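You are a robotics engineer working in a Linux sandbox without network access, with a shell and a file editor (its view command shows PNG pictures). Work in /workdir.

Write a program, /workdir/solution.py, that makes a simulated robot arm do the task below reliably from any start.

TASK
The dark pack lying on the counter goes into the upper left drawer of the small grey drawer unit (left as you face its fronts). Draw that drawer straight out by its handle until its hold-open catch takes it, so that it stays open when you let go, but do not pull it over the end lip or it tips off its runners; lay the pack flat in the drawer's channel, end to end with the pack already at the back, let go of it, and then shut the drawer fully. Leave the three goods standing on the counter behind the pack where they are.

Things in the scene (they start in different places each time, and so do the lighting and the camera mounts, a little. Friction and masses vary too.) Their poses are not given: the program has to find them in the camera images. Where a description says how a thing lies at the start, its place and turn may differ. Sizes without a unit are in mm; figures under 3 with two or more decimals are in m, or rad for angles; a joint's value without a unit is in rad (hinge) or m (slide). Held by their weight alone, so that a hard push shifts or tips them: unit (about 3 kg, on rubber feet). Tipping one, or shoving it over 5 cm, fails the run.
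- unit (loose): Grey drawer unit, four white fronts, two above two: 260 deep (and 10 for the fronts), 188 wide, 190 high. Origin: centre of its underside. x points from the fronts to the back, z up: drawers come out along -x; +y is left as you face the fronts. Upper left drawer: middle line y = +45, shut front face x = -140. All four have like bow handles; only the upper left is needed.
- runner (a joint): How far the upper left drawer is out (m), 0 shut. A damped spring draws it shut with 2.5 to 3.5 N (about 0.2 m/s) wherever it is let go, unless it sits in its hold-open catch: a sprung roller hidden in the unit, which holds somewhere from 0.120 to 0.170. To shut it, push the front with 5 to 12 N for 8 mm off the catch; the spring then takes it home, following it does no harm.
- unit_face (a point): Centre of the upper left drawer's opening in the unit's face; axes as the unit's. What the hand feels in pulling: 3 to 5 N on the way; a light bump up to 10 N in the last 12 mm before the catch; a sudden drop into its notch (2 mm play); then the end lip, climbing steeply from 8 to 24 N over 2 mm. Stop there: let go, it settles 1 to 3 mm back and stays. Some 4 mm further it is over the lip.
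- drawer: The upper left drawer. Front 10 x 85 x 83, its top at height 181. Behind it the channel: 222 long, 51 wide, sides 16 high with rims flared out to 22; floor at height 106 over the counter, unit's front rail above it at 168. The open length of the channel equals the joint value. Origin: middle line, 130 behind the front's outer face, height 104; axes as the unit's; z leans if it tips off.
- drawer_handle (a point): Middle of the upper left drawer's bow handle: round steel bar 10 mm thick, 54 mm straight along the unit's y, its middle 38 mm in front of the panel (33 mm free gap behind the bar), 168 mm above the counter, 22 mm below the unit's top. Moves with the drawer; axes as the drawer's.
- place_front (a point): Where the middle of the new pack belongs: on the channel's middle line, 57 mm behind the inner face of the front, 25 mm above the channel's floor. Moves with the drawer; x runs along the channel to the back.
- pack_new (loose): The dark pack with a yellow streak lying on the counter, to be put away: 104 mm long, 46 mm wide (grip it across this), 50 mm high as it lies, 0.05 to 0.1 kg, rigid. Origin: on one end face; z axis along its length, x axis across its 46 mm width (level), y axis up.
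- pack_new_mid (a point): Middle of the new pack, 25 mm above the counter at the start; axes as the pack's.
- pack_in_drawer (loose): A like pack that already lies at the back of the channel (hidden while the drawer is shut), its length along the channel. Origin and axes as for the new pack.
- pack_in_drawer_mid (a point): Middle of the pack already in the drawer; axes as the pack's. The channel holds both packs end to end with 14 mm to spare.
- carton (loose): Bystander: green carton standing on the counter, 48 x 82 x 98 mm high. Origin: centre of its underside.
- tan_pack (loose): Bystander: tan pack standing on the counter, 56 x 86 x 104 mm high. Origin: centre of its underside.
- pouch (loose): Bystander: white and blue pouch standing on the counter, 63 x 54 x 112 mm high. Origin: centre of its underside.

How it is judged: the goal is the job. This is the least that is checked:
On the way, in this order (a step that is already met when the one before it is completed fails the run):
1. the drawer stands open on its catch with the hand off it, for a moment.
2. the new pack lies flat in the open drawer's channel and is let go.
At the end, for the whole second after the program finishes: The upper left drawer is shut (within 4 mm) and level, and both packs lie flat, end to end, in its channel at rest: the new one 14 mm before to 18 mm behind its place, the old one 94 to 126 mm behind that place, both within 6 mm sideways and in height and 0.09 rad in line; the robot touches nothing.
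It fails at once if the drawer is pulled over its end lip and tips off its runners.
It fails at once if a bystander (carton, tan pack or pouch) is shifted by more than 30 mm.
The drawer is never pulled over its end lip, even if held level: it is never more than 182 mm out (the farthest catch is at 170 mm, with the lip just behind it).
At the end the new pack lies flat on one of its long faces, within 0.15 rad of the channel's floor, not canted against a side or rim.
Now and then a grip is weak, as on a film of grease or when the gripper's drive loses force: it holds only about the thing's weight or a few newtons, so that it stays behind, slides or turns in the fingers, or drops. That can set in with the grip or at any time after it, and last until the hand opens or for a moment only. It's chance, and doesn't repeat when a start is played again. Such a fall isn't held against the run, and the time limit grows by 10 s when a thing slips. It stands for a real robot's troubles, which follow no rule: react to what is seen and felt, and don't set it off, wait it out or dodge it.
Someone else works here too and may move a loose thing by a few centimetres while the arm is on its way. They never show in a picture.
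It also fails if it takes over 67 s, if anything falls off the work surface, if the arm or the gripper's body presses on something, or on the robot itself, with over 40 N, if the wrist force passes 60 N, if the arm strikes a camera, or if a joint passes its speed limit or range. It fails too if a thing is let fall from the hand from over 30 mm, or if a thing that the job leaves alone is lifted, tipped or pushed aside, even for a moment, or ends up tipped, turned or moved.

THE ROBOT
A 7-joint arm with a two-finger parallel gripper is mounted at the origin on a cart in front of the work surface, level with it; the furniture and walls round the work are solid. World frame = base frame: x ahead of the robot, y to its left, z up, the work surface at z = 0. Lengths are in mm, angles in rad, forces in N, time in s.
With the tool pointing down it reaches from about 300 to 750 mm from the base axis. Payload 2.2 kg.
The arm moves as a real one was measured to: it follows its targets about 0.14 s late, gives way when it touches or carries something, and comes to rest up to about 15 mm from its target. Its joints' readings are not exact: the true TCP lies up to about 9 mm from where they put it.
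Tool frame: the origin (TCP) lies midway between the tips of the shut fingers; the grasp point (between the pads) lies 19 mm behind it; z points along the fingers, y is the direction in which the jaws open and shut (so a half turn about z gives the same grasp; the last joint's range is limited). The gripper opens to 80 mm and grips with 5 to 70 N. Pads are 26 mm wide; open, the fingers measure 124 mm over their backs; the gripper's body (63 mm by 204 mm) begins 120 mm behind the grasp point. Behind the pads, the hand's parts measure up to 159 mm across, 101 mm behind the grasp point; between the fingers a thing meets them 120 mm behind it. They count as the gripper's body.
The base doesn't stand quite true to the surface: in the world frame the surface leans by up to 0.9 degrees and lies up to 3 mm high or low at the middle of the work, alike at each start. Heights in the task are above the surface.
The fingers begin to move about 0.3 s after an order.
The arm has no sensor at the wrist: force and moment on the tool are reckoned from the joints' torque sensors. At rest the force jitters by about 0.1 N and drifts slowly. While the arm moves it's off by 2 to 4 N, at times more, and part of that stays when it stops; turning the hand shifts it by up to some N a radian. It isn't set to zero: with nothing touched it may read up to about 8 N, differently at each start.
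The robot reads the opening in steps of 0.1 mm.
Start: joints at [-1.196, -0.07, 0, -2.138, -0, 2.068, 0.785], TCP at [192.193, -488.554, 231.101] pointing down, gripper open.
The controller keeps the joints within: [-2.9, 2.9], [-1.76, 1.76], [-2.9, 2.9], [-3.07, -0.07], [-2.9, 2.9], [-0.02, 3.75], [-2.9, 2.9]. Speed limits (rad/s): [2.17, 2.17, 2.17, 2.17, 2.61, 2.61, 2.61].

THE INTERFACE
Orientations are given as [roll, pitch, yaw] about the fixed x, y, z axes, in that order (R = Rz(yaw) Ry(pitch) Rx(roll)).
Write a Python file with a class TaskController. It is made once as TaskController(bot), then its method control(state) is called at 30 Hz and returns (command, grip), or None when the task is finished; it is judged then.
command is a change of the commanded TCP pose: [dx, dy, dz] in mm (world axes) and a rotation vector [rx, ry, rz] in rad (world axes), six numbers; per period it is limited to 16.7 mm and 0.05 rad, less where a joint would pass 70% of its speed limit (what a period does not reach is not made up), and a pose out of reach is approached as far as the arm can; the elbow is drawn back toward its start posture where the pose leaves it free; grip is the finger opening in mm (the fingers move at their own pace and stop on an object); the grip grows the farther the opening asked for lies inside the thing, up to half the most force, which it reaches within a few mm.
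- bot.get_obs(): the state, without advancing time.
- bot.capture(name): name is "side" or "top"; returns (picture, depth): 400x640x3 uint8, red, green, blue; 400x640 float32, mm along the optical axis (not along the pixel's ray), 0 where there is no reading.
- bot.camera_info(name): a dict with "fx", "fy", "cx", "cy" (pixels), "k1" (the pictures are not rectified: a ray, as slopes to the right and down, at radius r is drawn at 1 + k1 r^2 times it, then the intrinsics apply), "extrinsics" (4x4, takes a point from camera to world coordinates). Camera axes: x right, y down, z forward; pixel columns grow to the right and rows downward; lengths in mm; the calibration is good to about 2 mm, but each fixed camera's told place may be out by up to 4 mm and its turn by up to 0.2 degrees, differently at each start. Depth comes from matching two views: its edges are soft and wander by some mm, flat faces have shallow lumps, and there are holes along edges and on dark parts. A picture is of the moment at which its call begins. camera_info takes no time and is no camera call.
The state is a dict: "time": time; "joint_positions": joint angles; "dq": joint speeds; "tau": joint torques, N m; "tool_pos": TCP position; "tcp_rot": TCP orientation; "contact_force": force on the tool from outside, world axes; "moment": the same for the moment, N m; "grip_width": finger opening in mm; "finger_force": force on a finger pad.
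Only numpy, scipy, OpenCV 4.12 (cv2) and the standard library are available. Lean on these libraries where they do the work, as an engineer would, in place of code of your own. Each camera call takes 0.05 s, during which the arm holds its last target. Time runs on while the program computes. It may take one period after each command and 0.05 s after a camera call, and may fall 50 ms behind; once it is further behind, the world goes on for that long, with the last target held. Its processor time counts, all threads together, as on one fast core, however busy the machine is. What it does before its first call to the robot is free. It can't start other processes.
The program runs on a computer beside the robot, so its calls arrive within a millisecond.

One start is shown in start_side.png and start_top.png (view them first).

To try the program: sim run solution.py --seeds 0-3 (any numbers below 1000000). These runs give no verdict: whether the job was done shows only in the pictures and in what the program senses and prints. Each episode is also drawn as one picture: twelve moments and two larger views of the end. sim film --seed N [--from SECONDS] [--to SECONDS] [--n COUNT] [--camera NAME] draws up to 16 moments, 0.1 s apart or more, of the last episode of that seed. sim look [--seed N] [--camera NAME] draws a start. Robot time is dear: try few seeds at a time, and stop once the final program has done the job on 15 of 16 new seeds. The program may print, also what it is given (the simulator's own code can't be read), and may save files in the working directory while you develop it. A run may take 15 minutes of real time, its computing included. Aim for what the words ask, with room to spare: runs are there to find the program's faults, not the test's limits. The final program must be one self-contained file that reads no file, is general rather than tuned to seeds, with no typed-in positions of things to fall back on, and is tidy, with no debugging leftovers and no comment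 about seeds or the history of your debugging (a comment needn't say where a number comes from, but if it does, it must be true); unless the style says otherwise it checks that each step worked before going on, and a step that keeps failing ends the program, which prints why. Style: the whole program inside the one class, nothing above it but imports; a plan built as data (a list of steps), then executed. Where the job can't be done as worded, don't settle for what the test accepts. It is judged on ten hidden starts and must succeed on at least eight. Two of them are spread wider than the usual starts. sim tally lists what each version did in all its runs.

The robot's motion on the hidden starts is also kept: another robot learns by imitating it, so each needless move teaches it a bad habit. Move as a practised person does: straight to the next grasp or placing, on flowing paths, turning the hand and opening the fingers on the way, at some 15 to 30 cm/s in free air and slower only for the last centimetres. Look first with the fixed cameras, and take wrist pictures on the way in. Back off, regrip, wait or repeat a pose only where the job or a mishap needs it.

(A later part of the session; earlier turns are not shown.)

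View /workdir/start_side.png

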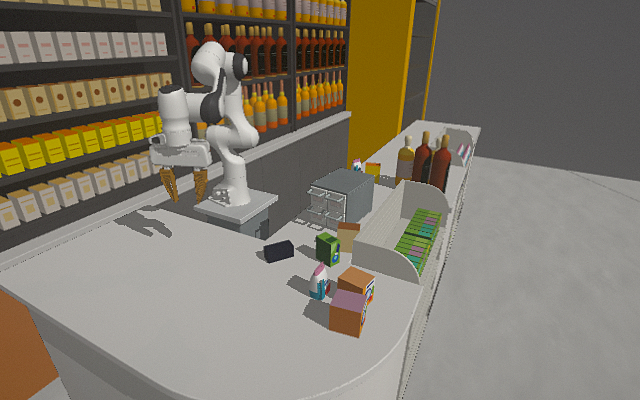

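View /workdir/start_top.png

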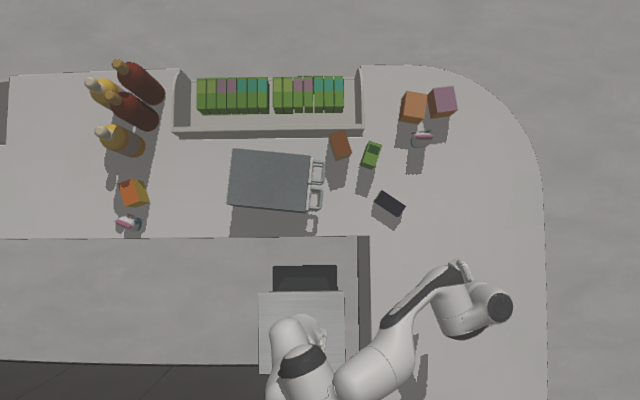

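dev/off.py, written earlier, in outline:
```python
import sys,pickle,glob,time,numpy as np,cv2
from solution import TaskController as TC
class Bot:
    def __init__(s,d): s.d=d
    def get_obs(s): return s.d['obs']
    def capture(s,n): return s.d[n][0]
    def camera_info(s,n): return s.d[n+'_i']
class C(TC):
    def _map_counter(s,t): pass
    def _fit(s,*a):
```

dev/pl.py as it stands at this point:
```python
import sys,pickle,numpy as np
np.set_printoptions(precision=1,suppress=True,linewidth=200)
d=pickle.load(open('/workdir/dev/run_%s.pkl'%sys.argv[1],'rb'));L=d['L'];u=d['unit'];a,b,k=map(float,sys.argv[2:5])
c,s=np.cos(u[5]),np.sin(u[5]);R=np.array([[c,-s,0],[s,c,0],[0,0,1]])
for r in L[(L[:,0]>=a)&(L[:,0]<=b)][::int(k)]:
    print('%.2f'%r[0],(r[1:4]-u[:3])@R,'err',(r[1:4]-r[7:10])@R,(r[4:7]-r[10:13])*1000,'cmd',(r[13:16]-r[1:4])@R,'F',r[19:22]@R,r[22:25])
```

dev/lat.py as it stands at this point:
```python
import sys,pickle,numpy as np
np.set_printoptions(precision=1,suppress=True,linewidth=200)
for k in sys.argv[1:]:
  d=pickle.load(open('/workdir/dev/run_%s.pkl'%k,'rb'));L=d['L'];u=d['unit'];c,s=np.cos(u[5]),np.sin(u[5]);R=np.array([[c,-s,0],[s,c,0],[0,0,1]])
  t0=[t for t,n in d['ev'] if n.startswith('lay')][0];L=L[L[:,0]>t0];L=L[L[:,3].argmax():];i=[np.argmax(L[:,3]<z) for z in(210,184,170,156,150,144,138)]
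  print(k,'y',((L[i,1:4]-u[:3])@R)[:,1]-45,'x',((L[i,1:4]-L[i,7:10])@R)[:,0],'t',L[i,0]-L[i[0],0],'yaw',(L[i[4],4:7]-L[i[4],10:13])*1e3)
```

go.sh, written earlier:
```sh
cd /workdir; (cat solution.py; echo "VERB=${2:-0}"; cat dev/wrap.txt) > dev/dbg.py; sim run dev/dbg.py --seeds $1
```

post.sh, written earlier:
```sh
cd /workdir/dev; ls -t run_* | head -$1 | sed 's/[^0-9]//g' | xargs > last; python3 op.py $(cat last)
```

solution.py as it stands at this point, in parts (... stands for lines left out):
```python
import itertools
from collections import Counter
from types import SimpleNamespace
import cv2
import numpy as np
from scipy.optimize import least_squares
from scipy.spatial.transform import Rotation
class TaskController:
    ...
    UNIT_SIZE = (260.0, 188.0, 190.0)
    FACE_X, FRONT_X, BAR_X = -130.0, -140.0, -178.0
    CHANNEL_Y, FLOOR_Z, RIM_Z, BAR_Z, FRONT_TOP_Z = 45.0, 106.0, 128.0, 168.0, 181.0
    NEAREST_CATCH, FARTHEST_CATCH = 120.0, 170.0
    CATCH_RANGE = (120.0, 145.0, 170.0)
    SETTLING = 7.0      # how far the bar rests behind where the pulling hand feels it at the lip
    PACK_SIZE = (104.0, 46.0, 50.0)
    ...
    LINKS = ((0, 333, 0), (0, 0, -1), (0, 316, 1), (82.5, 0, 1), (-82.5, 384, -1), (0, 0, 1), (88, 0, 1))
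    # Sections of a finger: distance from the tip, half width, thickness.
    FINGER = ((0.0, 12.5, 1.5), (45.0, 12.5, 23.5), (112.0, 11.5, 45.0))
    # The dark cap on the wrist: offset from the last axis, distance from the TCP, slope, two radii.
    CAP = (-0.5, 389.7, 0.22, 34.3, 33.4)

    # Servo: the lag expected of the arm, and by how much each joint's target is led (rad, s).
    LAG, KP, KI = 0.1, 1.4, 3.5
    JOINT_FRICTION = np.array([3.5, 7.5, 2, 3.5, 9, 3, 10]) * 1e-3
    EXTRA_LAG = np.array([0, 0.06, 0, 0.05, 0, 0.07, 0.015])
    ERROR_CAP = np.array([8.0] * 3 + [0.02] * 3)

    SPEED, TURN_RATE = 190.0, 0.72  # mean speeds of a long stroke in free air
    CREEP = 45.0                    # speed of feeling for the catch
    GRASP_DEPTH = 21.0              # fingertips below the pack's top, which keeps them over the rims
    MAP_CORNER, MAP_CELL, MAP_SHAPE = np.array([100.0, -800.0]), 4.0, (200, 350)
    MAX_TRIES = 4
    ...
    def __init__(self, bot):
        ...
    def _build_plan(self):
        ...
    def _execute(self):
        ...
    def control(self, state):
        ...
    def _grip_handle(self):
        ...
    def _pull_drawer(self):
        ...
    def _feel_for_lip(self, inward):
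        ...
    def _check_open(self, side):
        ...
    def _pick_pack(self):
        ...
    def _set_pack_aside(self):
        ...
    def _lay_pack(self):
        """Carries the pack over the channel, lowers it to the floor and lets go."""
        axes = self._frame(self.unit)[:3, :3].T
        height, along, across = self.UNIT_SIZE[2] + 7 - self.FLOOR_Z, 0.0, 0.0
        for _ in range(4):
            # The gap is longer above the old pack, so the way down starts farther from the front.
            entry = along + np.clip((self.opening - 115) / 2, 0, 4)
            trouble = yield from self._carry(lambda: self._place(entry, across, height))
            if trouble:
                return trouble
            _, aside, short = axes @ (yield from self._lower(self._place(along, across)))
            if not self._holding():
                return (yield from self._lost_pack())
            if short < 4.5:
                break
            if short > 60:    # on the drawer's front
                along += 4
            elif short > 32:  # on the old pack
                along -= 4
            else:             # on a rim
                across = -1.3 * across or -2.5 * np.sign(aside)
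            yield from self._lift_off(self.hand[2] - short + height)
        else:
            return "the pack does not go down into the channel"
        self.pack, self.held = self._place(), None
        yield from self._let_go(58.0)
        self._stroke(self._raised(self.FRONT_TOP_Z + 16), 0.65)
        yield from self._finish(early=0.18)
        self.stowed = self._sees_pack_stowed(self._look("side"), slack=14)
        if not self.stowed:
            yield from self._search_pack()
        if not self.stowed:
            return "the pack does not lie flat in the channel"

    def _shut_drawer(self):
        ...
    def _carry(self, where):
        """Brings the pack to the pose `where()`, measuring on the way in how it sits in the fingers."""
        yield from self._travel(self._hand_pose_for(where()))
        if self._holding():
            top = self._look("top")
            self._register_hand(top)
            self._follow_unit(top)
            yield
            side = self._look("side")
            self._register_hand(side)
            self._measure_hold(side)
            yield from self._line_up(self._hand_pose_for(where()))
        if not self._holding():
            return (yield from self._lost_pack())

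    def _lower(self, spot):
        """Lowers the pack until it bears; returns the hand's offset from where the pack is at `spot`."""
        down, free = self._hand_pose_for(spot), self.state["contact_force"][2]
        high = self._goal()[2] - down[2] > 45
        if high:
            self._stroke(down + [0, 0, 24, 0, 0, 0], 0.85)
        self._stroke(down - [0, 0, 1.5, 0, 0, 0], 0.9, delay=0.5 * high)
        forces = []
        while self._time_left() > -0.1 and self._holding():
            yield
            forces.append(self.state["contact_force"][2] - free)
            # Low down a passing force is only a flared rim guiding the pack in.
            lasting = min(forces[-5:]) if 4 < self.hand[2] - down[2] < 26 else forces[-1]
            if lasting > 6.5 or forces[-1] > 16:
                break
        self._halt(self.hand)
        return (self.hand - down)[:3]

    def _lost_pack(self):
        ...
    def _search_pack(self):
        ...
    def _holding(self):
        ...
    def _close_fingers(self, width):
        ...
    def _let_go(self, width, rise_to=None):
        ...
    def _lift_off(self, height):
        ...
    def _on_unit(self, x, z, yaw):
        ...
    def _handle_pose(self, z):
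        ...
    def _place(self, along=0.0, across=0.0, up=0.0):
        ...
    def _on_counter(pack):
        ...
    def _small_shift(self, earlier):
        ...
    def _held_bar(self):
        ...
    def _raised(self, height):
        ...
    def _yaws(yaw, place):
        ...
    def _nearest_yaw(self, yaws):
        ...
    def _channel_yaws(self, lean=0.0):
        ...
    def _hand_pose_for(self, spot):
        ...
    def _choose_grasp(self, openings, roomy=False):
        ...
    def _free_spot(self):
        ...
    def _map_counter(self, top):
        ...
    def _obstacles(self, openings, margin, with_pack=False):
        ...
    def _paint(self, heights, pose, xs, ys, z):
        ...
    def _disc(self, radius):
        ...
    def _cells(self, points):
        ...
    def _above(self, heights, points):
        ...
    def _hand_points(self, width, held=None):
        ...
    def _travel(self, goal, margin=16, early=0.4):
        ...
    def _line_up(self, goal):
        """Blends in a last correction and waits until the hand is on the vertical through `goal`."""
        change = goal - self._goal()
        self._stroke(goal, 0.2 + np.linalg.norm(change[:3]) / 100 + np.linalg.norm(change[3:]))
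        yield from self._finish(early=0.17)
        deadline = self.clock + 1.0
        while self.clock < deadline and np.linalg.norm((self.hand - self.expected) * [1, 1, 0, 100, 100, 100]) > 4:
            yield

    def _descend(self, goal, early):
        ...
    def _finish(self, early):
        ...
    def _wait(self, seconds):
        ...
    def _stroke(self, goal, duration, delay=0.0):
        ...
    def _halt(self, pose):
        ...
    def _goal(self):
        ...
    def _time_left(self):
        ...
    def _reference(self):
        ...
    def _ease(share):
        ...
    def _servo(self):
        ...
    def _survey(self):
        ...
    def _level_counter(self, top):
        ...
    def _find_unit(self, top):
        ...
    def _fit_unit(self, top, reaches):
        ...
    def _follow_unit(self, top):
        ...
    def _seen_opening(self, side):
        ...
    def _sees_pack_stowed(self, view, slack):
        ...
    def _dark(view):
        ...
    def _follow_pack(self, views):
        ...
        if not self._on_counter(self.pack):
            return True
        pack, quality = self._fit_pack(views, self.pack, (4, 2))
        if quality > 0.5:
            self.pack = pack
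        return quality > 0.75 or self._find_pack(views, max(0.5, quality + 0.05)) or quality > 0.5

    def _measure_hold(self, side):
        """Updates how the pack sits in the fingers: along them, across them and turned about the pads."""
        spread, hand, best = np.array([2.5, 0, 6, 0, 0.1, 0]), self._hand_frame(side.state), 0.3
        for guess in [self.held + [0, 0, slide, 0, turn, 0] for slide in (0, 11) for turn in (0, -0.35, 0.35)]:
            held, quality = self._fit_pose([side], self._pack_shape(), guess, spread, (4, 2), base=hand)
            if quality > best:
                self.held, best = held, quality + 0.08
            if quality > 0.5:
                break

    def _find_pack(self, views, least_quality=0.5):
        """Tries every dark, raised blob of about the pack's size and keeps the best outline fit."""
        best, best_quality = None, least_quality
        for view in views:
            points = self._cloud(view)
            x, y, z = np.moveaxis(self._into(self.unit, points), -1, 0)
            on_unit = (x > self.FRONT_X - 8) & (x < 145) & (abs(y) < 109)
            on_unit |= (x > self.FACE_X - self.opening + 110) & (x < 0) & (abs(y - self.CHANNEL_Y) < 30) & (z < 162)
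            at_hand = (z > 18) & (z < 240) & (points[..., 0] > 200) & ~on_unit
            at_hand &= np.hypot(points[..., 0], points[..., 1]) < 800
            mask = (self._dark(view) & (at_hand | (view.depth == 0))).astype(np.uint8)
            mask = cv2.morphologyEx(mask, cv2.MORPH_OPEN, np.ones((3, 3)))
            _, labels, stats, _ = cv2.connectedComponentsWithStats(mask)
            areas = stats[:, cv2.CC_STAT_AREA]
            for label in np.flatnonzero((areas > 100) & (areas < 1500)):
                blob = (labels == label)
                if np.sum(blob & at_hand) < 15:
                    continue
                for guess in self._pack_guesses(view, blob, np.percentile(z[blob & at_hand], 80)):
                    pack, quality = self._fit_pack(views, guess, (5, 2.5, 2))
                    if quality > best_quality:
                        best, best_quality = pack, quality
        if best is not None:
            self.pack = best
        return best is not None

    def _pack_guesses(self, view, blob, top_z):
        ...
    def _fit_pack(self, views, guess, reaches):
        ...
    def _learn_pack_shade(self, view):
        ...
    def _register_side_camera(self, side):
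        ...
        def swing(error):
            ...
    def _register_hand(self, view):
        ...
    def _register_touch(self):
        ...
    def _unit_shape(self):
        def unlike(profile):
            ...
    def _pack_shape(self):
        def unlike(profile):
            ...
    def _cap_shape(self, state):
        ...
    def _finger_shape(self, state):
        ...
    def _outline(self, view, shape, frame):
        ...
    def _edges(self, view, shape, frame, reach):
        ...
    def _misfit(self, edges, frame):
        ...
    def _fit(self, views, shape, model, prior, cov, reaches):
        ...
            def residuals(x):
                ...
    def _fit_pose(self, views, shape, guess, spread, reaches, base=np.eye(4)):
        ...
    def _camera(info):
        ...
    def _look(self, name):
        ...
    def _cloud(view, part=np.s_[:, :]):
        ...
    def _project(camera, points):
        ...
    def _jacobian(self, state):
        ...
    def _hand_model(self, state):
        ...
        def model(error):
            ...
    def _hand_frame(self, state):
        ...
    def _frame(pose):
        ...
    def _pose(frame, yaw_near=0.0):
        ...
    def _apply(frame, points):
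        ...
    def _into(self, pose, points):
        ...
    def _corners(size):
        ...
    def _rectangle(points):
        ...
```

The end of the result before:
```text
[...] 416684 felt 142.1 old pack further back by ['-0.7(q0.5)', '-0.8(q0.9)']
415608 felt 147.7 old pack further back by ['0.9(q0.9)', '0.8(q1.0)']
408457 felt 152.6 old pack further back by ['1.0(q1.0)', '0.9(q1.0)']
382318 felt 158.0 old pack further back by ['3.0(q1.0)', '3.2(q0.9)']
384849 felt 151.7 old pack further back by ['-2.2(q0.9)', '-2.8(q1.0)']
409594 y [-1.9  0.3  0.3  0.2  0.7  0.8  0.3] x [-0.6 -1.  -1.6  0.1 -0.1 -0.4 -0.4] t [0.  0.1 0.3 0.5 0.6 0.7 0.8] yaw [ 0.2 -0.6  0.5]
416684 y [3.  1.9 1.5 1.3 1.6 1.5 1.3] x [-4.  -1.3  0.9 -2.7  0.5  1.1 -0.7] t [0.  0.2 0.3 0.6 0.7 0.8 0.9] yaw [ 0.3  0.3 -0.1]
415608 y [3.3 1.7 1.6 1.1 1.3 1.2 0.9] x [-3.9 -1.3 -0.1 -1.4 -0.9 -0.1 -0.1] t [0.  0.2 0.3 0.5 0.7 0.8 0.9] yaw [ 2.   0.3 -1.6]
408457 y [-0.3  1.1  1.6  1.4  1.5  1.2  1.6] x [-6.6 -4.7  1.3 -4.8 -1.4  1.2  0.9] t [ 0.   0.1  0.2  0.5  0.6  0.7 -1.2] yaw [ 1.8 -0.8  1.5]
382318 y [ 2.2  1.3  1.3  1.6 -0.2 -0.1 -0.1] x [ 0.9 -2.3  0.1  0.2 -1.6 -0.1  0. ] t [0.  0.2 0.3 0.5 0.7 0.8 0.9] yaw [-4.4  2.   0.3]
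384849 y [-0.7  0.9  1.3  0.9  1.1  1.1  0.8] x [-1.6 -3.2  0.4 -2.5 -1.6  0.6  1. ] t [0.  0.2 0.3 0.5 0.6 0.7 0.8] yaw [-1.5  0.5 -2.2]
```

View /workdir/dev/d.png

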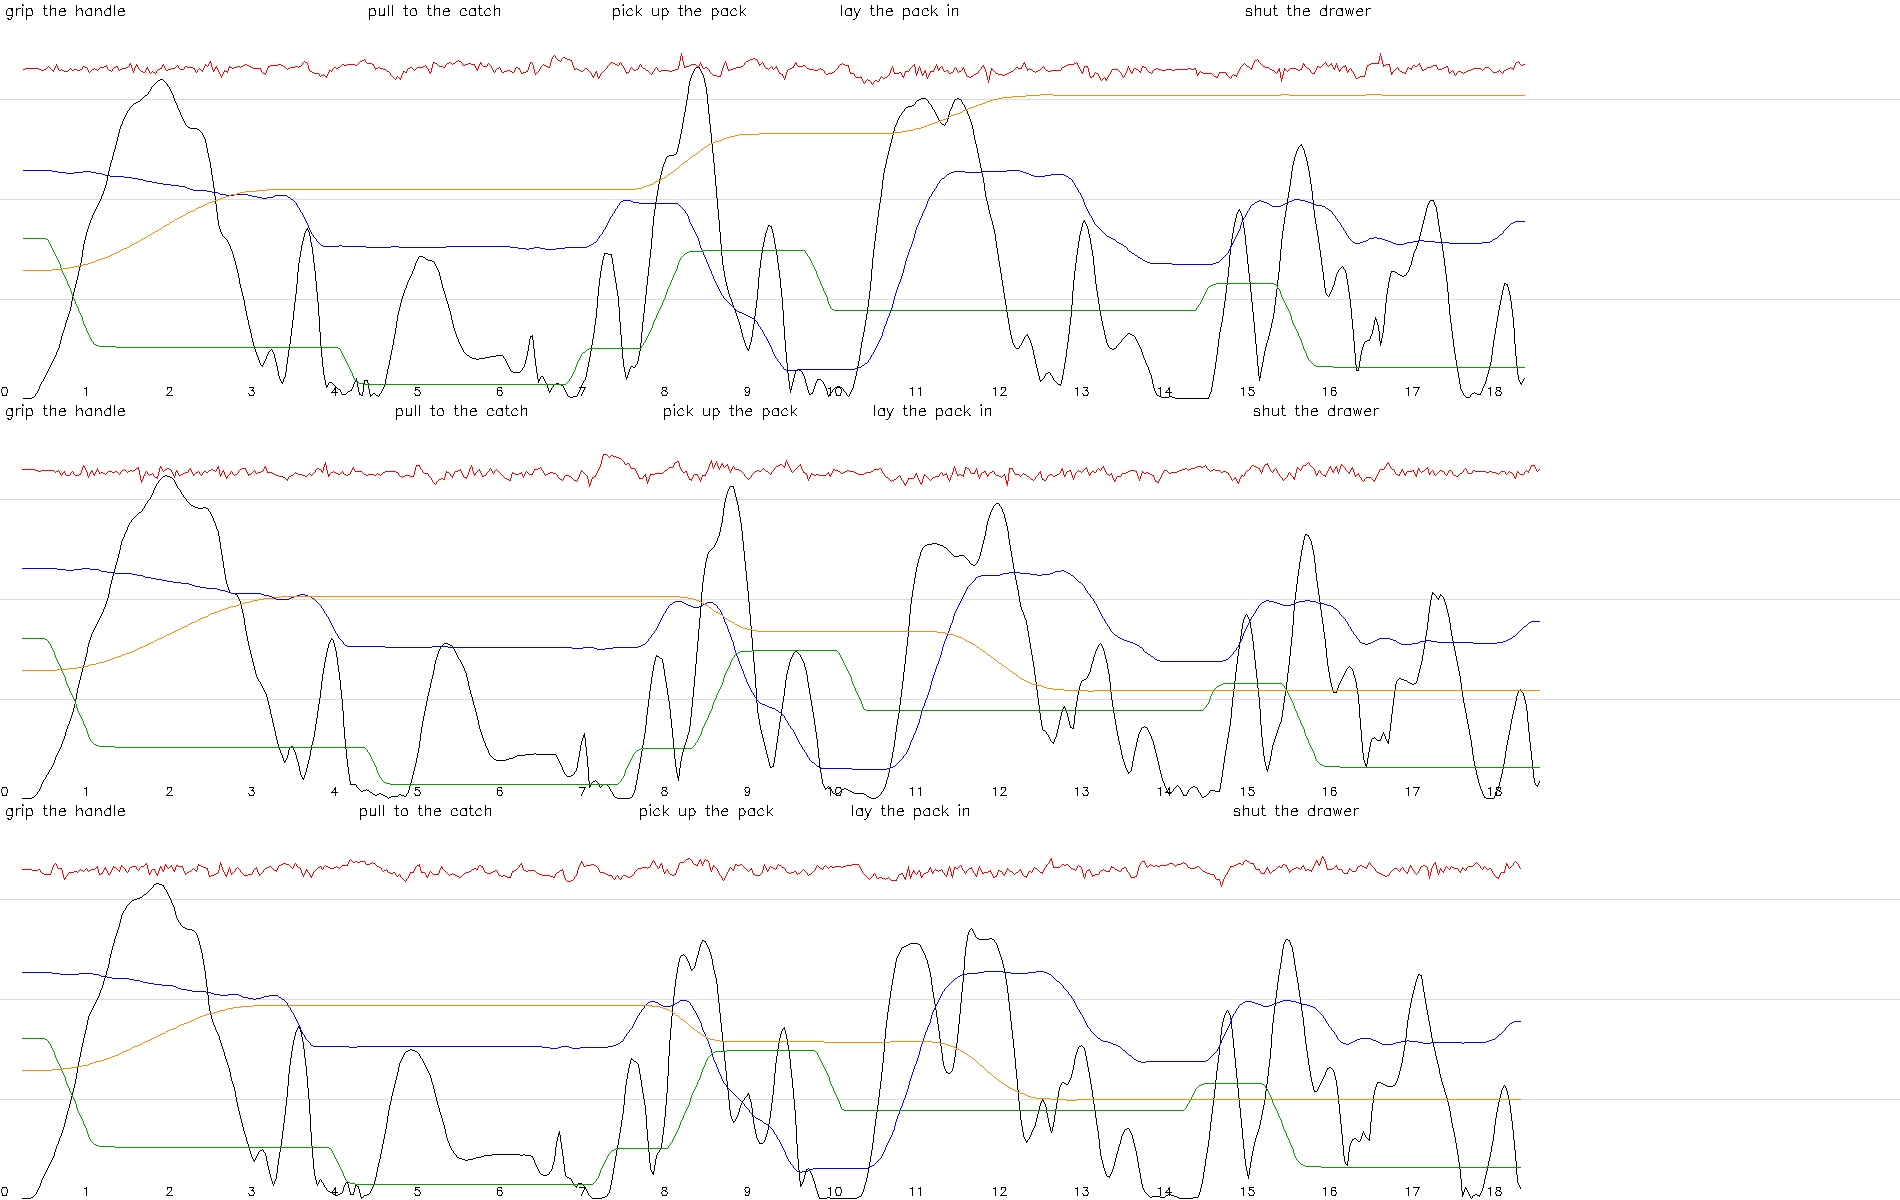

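```bash
cd /workdir/dev; cat > hd.py <<'E'
from off import *
from types import SimpleNamespace as NS
ims=[]
for f in sorted(glob.glob('run_*.pkl')):
    v=pickle.load(open(f,'rb'))['views'];c=TC(Bot({**v[0],**v[1]}));c._survey()
    I=[i for i,w in enumerate(v) if 'side' in w and w['held'] is not None and w['opening']>100]
    if not I: continue
    i=I[0];w=v[i];c.arm_error=v[i+1]['err'];view=NS(name='side',camera=c.cameras['side'],picture=w['side'][0][0],depth=w['side'][0][1],state=w['obs']);H=c._hand_frame(w['obs'])
    r=[c._fit_pose([view],c._pack_shape(),w['held'],np.array([2.5,0,6,0,.1,0]),R,base=H) for R in((4,2),(2,2))]
    c.held=w['held'];c._measure_hold(view)
    print(f,round(view.camera.dark),w['held'][[0,2,4]],*[(p[[0,2,4]],float(round(q,2))) for p,q in r],c.held[[0,2,4]])
    a=draw(c,view,c._pack_shape(),H@c._frame(r[0][0]),8,20);a=(255*(a/255.)**.6).astype(np.uint8);cv2.putText(a,f[4:10],(5,20),0,.6,(255,255,0));ims.append(a)
ims+=[ims[0]*0]*(-len(ims)%6)
cv2.imwrite('d.png',np.vstack([np.hstack(ims[i:i+6]) for i in range(0,len(ims),6)]))
E
python3 hd.py; python3 pl.py 408457 13.3 15.3 2
```

View /workdir/dev/d.png

```text
run_382318.pkl 75 [-0.44  4.64 -0.  ] (array([-1.05,  0.61,  0.03]), 0.53) (array([-1.  ,  0.53, -0.  ]), 0.53) [-1.05  0.61  0.03]
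run_384849.pkl 75 [-0.43  4.61  0.  ] (array([ 0.09,  3.74, -0.01]), 0.56) (array([ 0.09,  3.76, -0.01]), 0.56) [ 0.09  3.74 -0.01]
run_387422.pkl 92 [-0.01  4.21  0.  ] (array([ 0.35,  3.55, -0.  ]), 0.53) (array([0.33, 3.63, 0.  ]), 0.53) [ 0.35  3.55 -0.  ]
run_390847.pkl 75 [0.05 4.11 0.  ] (array([-0.06,  2.72, -0.02]), 0.54) (array([-0.09,  2.68, -0.02]), 0.53) [-0.06  2.72 -0.02]
run_391129.pkl 75 [-0.53  3.31  0.  ] (array([-0.8 ,  1.09,  0.02]), 0.63) (array([-0.67,  1.09,  0.02]), 0.67) [-0.8   1.09  0.02]
run_392818.pkl 96 [-0.1   3.71  0.  ] (array([0.5 , 1.03, 0.  ]), 0.6) (array([0.54, 1.18, 0.01]), 0.62) [0.5  1.03 0.  ]
run_396799.pkl 75 [-0.94  3.33 -0.  ] (array([-1.81,  0.43, -0.  ]), 0.76) (array([-1.91,  0.44, -0.01]), 0.77) [-1.81  0.43 -0.  ]
run_399788.pkl 75 [-1.22  3.89  0.  ] (array([-0.97, 16.77,  0.04]), 0.45) (array([-0.77, 12.33,  0.09]), 0.3) [-0.42 22.81 -0.08]
run_400074.pkl 75 [-1.47  3.73  0.  ] (array([-1.98,  2.02,  0.01]), 0.59) (array([-1.98,  2.01,  0.01]), 0.59) [-1.98  2.02  0.01]
run_403622.pkl 120 [ 0.27  3.38 -0.  ] (array([-0.92,  0.94,  0.01]), 0.64) (array([-0.85,  0.93,  0.01]), 0.65) [-0.92  0.94  0.01]
run_408457.pkl 81 [-1.75  4.38 -0.  ] (array([-1.61,  7.67,  0.09]), 0.45) (array([-1.54,  6.66,  0.07]), 0.31) [-1.61  7.67  0.09]
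run_409594.pkl 75 [ 0.03  4.32 -0.  ] (array([0.29, 3.56, 0.01]), 0.47) (array([0.2 , 3.37, 0.  ]), 0.44) [0.29 3.56 0.01]
run_412605.pkl 75 [-0.25  3.98 -0.  ] (array([-0.58,  1.89, -0.01]), 0.71) (array([-0.6 ,  1.89, -0.01]), 0.71) [-0.58  1.89 -0.01]
run_413050.pkl 75 [-1.38  3.25 -0.  ] (array([-0.89,  1.14,  0.  ]), 0.57) (array([-0.82,  1.08,  0.  ]), 0.55) [-0.89  1.14  0.  ]
run_414680.pkl 75 [-0.27  3.98  0.  ] (array([-1.13,  1.68, -0.  ]), 0.68) (array([-1.2 ,  1.76, -0.  ]), 0.71) [-1.13  1.68 -0.  ]
run_415268.pkl 75 [1.74 3.77 0.01] (array([2.26, 1.9 , 0.01]), 0.59) (array([2.21, 1.98, 0.01]), 0.61) [2.26 1.9  0.01]
run_415506.pkl 75 [-0.24  4.08  0.  ] (array([-0.26,  3.45, -0.  ]), 0.7) (array([-0.28,  3.35, -0.  ]), 0.7) [-0.26  3.45 -0.  ]
run_415608.pkl 91 [-0.56  5.45  0.  ] (array([ 0.08,  6.66, -0.04]), 0.32) (array([-0.17,  5.21, -0.01]), 0.37) [ 0.08  6.66 -0.04]
run_416684.pkl 87 [-0.17  4.44  0.  ] (array([ 0.65,  7.64, -0.05]), 0.49) (array([ 0.6 ,  7.37, -0.05]), 0.43) [ 0.65  7.64 -0.05]
run_417021.pkl 87 [-1.36  3.22  0.  ] (array([-1.15, -0.41,  0.02]), 0.62) (array([-1.05, -0.33,  0.02]), 0.65) [-1.15 -0.41  0.02]
run_417050.pkl 75 [-0.04  4.32 -0.  ] (array([-0.31,  2.95,  0.01]), 0.46) (array([-0.65,  2.25, -0.01]), 0.55) [-0.31  2.95  0.01]
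13.32 [-269.5   46.5  225. ] err [ 0.   1.  -1.4] [0.6 3.7 0.6] cmd [15.9  0.6 11.2] F [ 4.  -2.8  0.1] [44.3 35.  30. ]
13.39 [-256.8   46.1  225.2] err [ 0.8  0.8 -1.1] [0.3 3.4 1.5] cmd [ 9.9  0.9 10.8] F [ 5.6 -2.1  1.3] [44.3 35.  30. ]
13.51 [-240.7   45.8  224.5] err [ 0.7  0.6 -1.9] [0.2 2.1 0.6] cmd [-3.   1.  12.8] F [ 5.4 -2.1  0.9] [44.3 35.  30. ]
13.62 [-232.8   46.4  225.2] err [-0.2  1.2 -1.2] [0.5 1.1 0.1] cmd [-4.8 -0.1 10.1] F [ 5.  -1.7  0.1] [44.3 35.  30. ]
13.69 [-230.2   46.4  225.2] err [-1.9  1.4 -1.6] [ 0.3 -7.8 -3.9] cmd [-2.4 -0.3 10.9] F [ 2.7 -1.6  0.2] [44.3 35.  30. ]
13.76 [-228.7   46.9  225.1] err [-3.9  1.8 -2.4] [  0.5 -11.9   1. ] cmd [ 0.8 -2.1 12.1] F [ 2.4 -1.9 -0.5] [44.3 35.  30. ]
13.82 [-226.2   48.   225. ] err [-3.8  3.  -3.2] [ 2.  -5.3  4.7] cmd [-0.5 -5.4  8.3] F [ 3.3 -2.2  1.7] [44.3 35.  30. ]
13.89 [-219.8   48.5  225.2] err [ 1.1  3.5 -2.9] [0.1 2.  6.3] cmd [-14.5  -7.7   2.4] F [ 3.1 -3.5 -0.1] [44.3 35.  30. ]
13.96 [-213.    48.8  225.2] err [ 7.2  3.8 -1.2] [-1.6  1.8  8.5] cmd [-32.7  -9.8  -7.6] F [ 6.1 -1.6 -0.4] [44.3 35.  30. ]
14.03 [-211.9   48.9  223.8] err [8.2 3.9 1.2] [-0.8 -0.6  9.1] cmd [-37.8 -11.3 -19.2] F [ 6.2 -1.4  1.8] [44.3 35.  30. ]
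14.09 [-217.3   47.3  219.5] err [3.  2.3 2.5] [-2.7 -0.9  2.6] cmd [-28.1  -8.4 -27.6] F [ 5.3 -1.6  3.1] [44.3 35.  30. ]
14.16 [-224.6   45.2  211. ] err [-4.1  0.2  1.5] [-4.9 -0.6 -5.8] cmd [-11.4  -3.4 -28. ] F [ 3.1 -2.2  3.5] [44.3 35.  30. ]
14.22 [-228.8   44.6  199.1] err [-7.8 -0.4 -1.9] [-2.2 -1.6 -9. ] cmd [ -1.3  -1.6 -19.9] F [ 1.9 -2.8  1.9] [44.3 35.  30. ]
14.29 [-228.1   45.5  186.4] err [-6.6  0.5 -5.6] [ 4.2 -3.3 -4.1] cmd [-2.7 -3.4 -7.9] F [ 1.6 -2.8 -0.1] [44.3 35.  30. ]
14.36 [-224.6   46.4  176. ] err [-2.6  1.4 -7.4] [ 8.6 -3.7  2.7] cmd [-11.5  -5.5   1.2] F [ 4. -2. -1.] [44.3 35.  30. ]
14.43 [-221.2   46.6  169.4] err [ 1.3  1.6 -6.1] [ 8.  -2.   4.3] cmd [-20.7  -5.8   3.7] F [ 6.  -2.7 -0.8] [44.3 35.  30. ]
14.49 [-220.2   46.3  166.1] err [ 2.6  1.3 -2.8] [ 4.6 -0.2  3.1] cmd [-24.5  -5.1   0.4] F [ 5.9 -2.3  0.5] [44.3 35.  30. ]
14.56 [-222.    46.1  164.3] err [1.  1.1 0.7] [1.4 0.1 0.5] cmd [-20.8  -4.8  -5.5] F [ 5.8 -2.6 -0.1] [44.3 35.  30. ]
14.62 [-225.4   46.1  161.9] err [-2.3  1.1  2.6] [-0.6  0.4 -4.4] cmd [-12.2  -5.2 -10.1] F [ 5.2 -1.1  1.9] [44.3 35.  30. ]
14.69 [-227.9   46.3  158.1] err [-4.6  1.3  2.6] [-1.2  0.8 -6.7] cmd [ -5.4  -5.8 -10.5] F [ 3.2 -3.1  0. ] [44.3 35.  30. ]
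14.76 [-227.4   46.5  152.8] err [-4.2  1.5  1.1] [-0.1  0.3 -4. ] cmd [-5.4 -6.6 -6.5] F [ 3.9 -2.6  2.5] [44.3 35.  30. ]
14.82 [-224.7   46.5  147.4] err [-1.4  1.5 -0.8] [ 1.8 -0.8  1.5] cmd [-11.4  -6.7  -0.6] F [ 3.8 -3.5 -0.4] [44.3 35.  30. ]
14.89 [-222.    46.2  143. ] err [ 1.2  1.2 -1.9] [ 3.4 -1.1  4. ] cmd [-17.9  -6.1   4.2] F [ 4.7 -1.7 -0.1] [44.3 35.  30. ]
14.96 [-221.8   46.   140.4] err [ 1.5  1.  -1.8] [4.7 0.8 3.2] cmd [-18.9  -5.7   6.5] F [ 5.3 -2.9  0.5] [44.3 35.  30. ]
15.03 [-223.    45.5  139.3] err [ 0.3  0.5 -0.8] [3.8 0.7 0.8] cmd [-16.2  -4.6   6.3] F [ 5.5 -2.8  0.6] [44.3 35.  30. ]
15.09 [-224.7   45.   139.1] err [-1.5 -0.   0.4] [ 1.8  0.7 -2.5] cmd [-11.9  -3.3   5.1] F [ 4.8 -2.3  0.6] [44.3 35.  30. ]
15.16 [-225.6   44.9  138.8] err [-2.3 -0.1  0.9] [ 1.   0.7 -4. ] cmd [-9.3 -3.   4.5] F [ 4.3 -2.6  1.4] [44.3 35.  30. ]
15.22 [-225.1   45.1  138.5] err [-1.8  0.1  1. ] [ 1.   0.8 -2.9] cmd [-10.1  -3.4   4.5] F [ 4.3 -1.   2.8] [44.3 35.  30. ]
15.29 [-223.8   44.9  138.5] err [ 0.7 -0.1  0. ] [-0.4  0.   1.2] cmd [-16.2  -3.1   7.3] F [ 4.4 -2.9  2.1] [44.3 35.  58. ]
```

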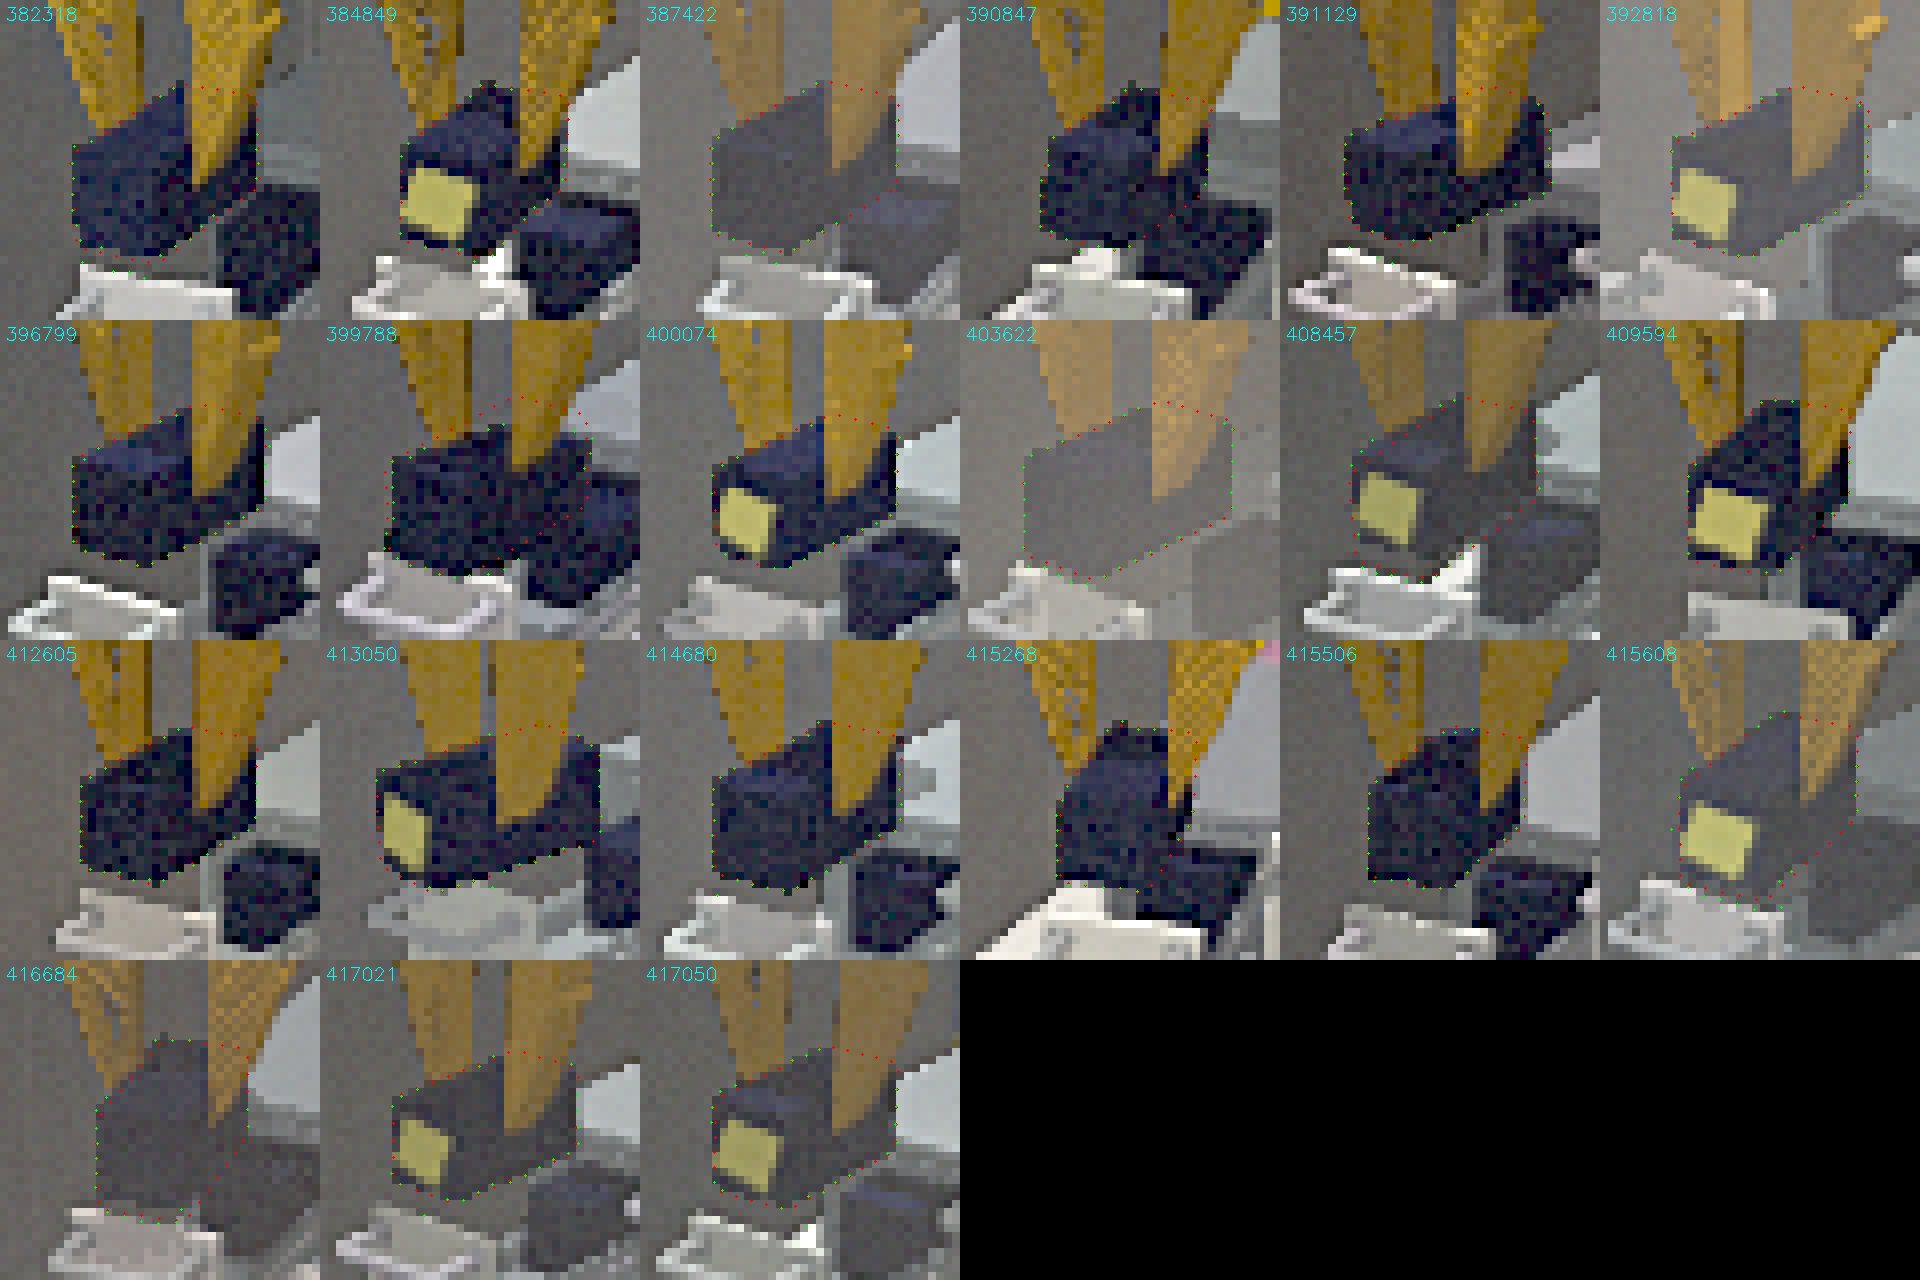

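```bash
cd /workdir; python3 - <<'E'
s=open('solution.py').read()
def rep(a,b):
    global s
    assert s.count(a)==1,a
    s=s.replace(a,b)
def between(a,b,new):
    global s
    i=s.index(a);j=s.index(b,i);s=s[:i]+new+s[j:]
rep("    LAG, KP, KI = 0.1, 1.4, 3.5\n","    LAG = 0.1\n")
rep("    ERROR_CAP =","""    # Feedback gains by pose coordinate; lower in y, where the whole arm swings and is least damped.
    KP, KI = np.array([1.2, 0.7, 1.2, 1.0, 1.0, 1.0]), np.array([3.5, 2.2, 2.5, 2.5, 2.5, 2.5])
    ERROR_CAP =""")
between("    def _measure_hold(","    def _find_pack",'''    def _measure_hold(self, side):
        """Updates the pack's pose in the fingers if it has clearly slid or turned since it was gripped."""
        shape, hand, gripped = self._pack_shape(), self._hand_frame(side.state), self.held
        _, best = self._fit_pose([side], shape, gripped, np.array([1, 0, 1.5, 0, 0, 0]), (2, 2), hand)
        for slide, turn in itertools.product((0, 11), (0, -0.35, 0.35)):
            if best > 0.5:
                break
            guess = gripped + [0, 0, slide, 0, turn, 0]
            held, quality = self._fit_pose([side], shape, guess, np.array([2.5, 0, 6, 0, 0.1, 0]), (4, 2), hand)
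            slipped = abs(held[2] - gripped[2]) > 5 or abs(held[4] - gripped[4]) > 0.12
            if slipped and quality > max(0.4, best + 0.1):
                self.held, best = held, quality

''')
rep("short < 4.5","short < 9")
rep("0.2 + np.linalg.norm(change[:3]) / 100 + np.linalg.norm(change[3:]))","0.25 + np.linalg.norm(change[:3]) / 60 + 2.5 * np.linalg.norm(change[3:]))")
rep("down - [0, 0, 1.5, 0, 0, 0]","down - [0, 0, 2, 0, 0, 0]")
rep("measuring on the way in how it sits in the fingers","checking on the way in that it has not slipped")
open('solution.py','w').write(s)
E
cd dev; python3 hd.py | awk '{print $1,$3,$4,$5,$6,"->",$(NF-3),$(NF-2),$(NF-1),$NF}'; cd ..; bash dev/go.sh 32-34 | grep -v -E "pack True|touch"; bash dev/post.sh 3; cd dev; python3 lat.py $(cat last)
```

```text
run_382318.pkl [-0.44 4.64 -0. ] -> 0.53) [-1.71 7.13 -0.23]
run_384849.pkl [-0.43 4.61 0. ] -> [-0.43 4.61 0. ]
run_387422.pkl [-0.01 4.21 0. ] -> [-0.01 4.21 0. ]
run_390847.pkl [0.05 4.11 0. ] -> [0.05 4.11 0. ]
run_391129.pkl [-0.53 3.31 0. ] -> [-0.53 3.31 0. ]
run_392818.pkl [-0.1 3.71 0. ] -> [-0.1 3.71 0. ]
run_396799.pkl [-0.94 3.33 -0. ] -> [-0.94 3.33 -0. ]
run_399788.pkl [-1.22 3.89 0. ] -> 0.3) [-0.42 22.81 -0.08]
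run_400074.pkl [-1.47 3.73 0. ] -> [-1.47 3.73 0. ]
run_403622.pkl [ 0.27 3.38 -0. -> 0.27 3.38 -0. ]
run_408457.pkl [-1.75 4.38 -0. ] -> [-1.75 4.38 -0. ]
run_409594.pkl [ 0.03 4.32 -0. -> 0.03 4.32 -0. ]
run_412605.pkl [-0.25 3.98 -0. ] -> [-0.25 3.98 -0. ]
run_413050.pkl [-1.38 3.25 -0. ] -> [-1.38 3.25 -0. ]
run_414680.pkl [-0.27 3.98 0. ] -> [-0.27 3.98 0. ]
run_415268.pkl [1.74 3.77 0.01] (array([2.26, -> 0.61) [1.74 3.77 0.01]
run_415506.pkl [-0.24 4.08 0. ] -> [-0.24 4.08 0. ]
run_415608.pkl [-0.56 5.45 0. ] -> [-0.56 5.45 0. ]
run_416684.pkl [-0.17 4.44 0. ] -> [-0.17 4.44 0. ]
run_417021.pkl [-1.36 3.22 0. ] -> [-1.36 3.22 0. ]
run_417050.pkl [-0.04 4.32 -0. ] -> [-0.04 4.32 -0. ]
seed 32: ran (21.0 s, 0.15 s of it while the program computed)
  peaks (forces smoothed over 0.04 s; joint_speed as a share of its limit): {'wrist_N': 9.08, 'joint_speed': 0.38}
  printed:
    0.00 seen 2.7 had 0.0
    0.00 plan 5 408457 [594.35 215.87   1.5 ] [ 504.76 -350.96   25.      0.      0.      0.4 ]
    3.57 seen 1.4 had 0.0
    8.35 UNIT moved 0.88 [-0.22 -1.74  0.    0.    0.    0.  ]
    13.48 hold 0.42 [-1.03  3.93 -0.  ] [-1.03  3.93 -0.  ]
    15.23 short [-0.35 -0.06 -1.5 ] off [-0.08  0.35 -1.5 ]
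    16.13 stow 110 [25.36 29.05 31.08 35.55]
    19.65 seen -0.1 had 152.1
    Done: the pack is in the drawer and the drawer is shut.
seed 33: ran (19.62 s, 0.13 s of it while the program computed)
  peaks (forces smoothed over 0.04 s; joint_speed as a share of its limit): {'wrist_N': 9.39, 'joint_speed': 0.61}; upsets: ['pack_new was moved 18 mm at 5.0 s']
  printed:
    0.00 seen -4.3 had 0.0
    0.00 plan 5 415608 [567.91  93.21   1.47] [ 525.11 -328.44   25.      0.      0.      2.42]
    2.98 seen 0.7 had 0.0
    12.30 hold 0.26 [-0.12  4.    0.  ] [-0.12  4.    0.  ]
    13.85 short [-0.38  0.28 -1.08] off [ 0.25  0.42 -1.08]
    14.75 stow 136 [17.95 26.19 28.56 32.43]
    18.27 seen 1.3 had 147.7
    Done: the pack is in the drawer and the drawer is shut.
seed 34: ran (19.97 s, 0.12 s of it while the program computed)
  peaks (forces smoothed over 0.04 s; joint_speed as a share of its limit): {'wrist_N': 9.4, 'joint_speed': 0.6}
  printed:
    0.00 seen -4.6 had 0.0
    0.00 plan 5 416684 [551.94 182.58   1.62] [ 530.34 -288.95   25.      0.      0.      2.6 ]
    3.38 seen 0.9 had 0.0
    12.49 hold 0.4 [-0.56  3.98  0.  ] [-0.56  3.98  0.  ]
    14.24 short [-0.51  0.03 -0.54] off [ 0.06  0.52 -0.54]
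    15.14 stow 92 [19.01 27.17 29.93 34.98]
    18.62 seen -0.9 had 142.1
    Done: the pack is in the drawer and the drawer is shut.
seed 32 drawn, picture: /workdir/pics/film_55_32.png
seed 33 drawn, picture: /workdir/pics/film_55_33.png
seed 34 drawn, picture: /workdir/pics/film_55_34.png
3 run
415608 felt 147.7 old pack further back by ['1.0(q0.4)', '0.9(q0.9)']
408457 felt 152.1 old pack further back by ['0.5(q0.9)', '0.7(q1.0)']
416684 felt 142.1 old pack further back by ['-0.8(q0.6)', '-0.6(q1.0)']
415608 y [2.8 2.2 1.7 1.3 0.7 0.6 0.5] x [-1.  -1.9 -1.3 -0.8 -0.4  0.1  0.3] t [0.  0.2 0.3 0.4 0.6 0.8 0.9] yaw [ 0.2  4.2 -3. ]
408457 y [1.8 1.2 1.2 1.2 1.1 1.4 1.3] x [-1.3 -2.8 -1.8 -0.7 -0.8 -0.5 -0.2] t [0.  0.2 0.3 0.5 0.6 0.7 0.8] yaw [-0.1 -2.7 -0.2]
416684 y [2.8 2.1 1.6 1.2 1.  1.5 1.6] x [-1.  -2.4 -1.4 -0.4 -0.4 -0.1  0.2] t [0.  0.2 0.3 0.5 0.6 0.7 0.8] yaw [-0.7  3.4 -1.7]
```

```bash
cd /workdir; python3 - <<'E'
s=open('solution.py').read()
def between(a,b,new):
    global s
    i=s.index(a);j=s.index(b,i);s=s[:i]+new+s[j:]
between("    def _measure_hold(","    def _find_pack",'''    def _measure_hold(self, side):
        """Updates the pack's pose in the fingers if it has clearly slid or turned since it was gripped."""
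        shape, hand = self._pack_shape(), self._hand_frame(side.state)
        firm = max(self._fit_pose([side], shape, self.held + [0, 0, slide, 0, 0, 0],
                                  np.array([1.5, 0, 2, 0, 0, 0]), (2, 2), hand)[1] for slide in (0, -3))
        if firm > 0.5:
            return
        fits = [self._fit_pose([side], shape, self.held + [0, 0, slide, 0, turn, 0],
                               np.array([2.5, 0, 6, 0, 0.1, 0]), (4, 2), hand)
                for slide, turn in itertools.product((0, 11), (0, -0.35, 0.35))]
        held, quality = max(fits, key=lambda fit: fit[1])
        slipped = abs(held[2] - self.held[2]) > 6 or abs(held[4] - self.held[4]) > 0.15
        if slipped and quality > max(0.45, firm + 0.17):
            self.held = held

''')
open('solution.py','w').write(s)
E
cd dev; cat > hd2.py <<'E'
from off import *
from types import SimpleNamespace as NS
rng=np.random.default_rng(1)
for f in sorted(glob.glob('run_*.pkl')):
    v=pickle.load(open(f,'rb'))['views'];c=TC(Bot({**v[0],**v[1]}));c._survey()
    I=[i for i,w in enumerate(v) if 'side' in w and w['held'] is not None and w['opening']>100]
    if not I: continue
    i=I[0];w=v[i];c.arm_error=v[i+1]['err'];view=NS(name='side',camera=c.cameras['side'],picture=w['side'][0][0],depth=w['side'][0][1],state=w['obs']);fp=0;r=[]
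    for k in range(15):
        h=w['held']+[rng.normal()*1,0,rng.normal()*1.2,0,0,0];c.held=h;c._measure_hold(view);fp+=c.held is not h
    for d in([0,0,-10,0,0,0],[0,0,-16,0,0,0],[0,0,0,0,.3,0],[0,0,-6,0,-.3,0]):
        c.held=w['held']+d;c._measure_hold(view);r.append(int(np.linalg.norm((c.held-w['held'])*[1,1,1,0,50,0])))
    print(f,'false',fp,'left after slip',r)
E
OMP_NUM_THREADS=1 python3 hd2.py
```

```text
run_382318.pkl false 0 left after slip [10, 6, 15, 6]
run_384849.pkl false 0 left after slip [1, 2, 1, 1]
run_387422.pkl false 0 left after slip [1, 2, 0, 2]
run_390847.pkl false 0 left after slip [2, 2, 2, 2]
run_391129.pkl false 0 left after slip [2, 3, 2, 3]
run_392818.pkl false 0 left after slip [3, 3, 2, 3]
run_396799.pkl false 0 left after slip [2, 3, 2, 3]
run_399788.pkl false 15 left after slip [10, 16, 19, 19]
run_400074.pkl false 0 left after slip [1, 2, 1, 2]
run_403622.pkl false 0 left after slip [2, 3, 1, 3]
run_408457.pkl false 0 left after slip [10, 16, 15, 16]
run_409594.pkl false 0 left after slip [0, 1, 15, 1]
run_412605.pkl false 0 left after slip [2, 2, 2, 2]
run_413050.pkl false 0 left after slip [2, 3, 2, 2]
run_414680.pkl false 0 left after slip [3, 3, 2, 3]
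run_415268.pkl false 0 left after slip [3, 2, 2, 2]
run_415506.pkl false 0 left after slip [0, 1, 1, 0]
run_415608.pkl false 0 left after slip [10, 16, 15, 16]
run_416684.pkl false 0 left after slip [0, 16, 15, 16]
run_417021.pkl false 0 left after slip [10, 3, 3, 4]
run_417050.pkl false 0 left after slip [3, 3, 13, 2]
```

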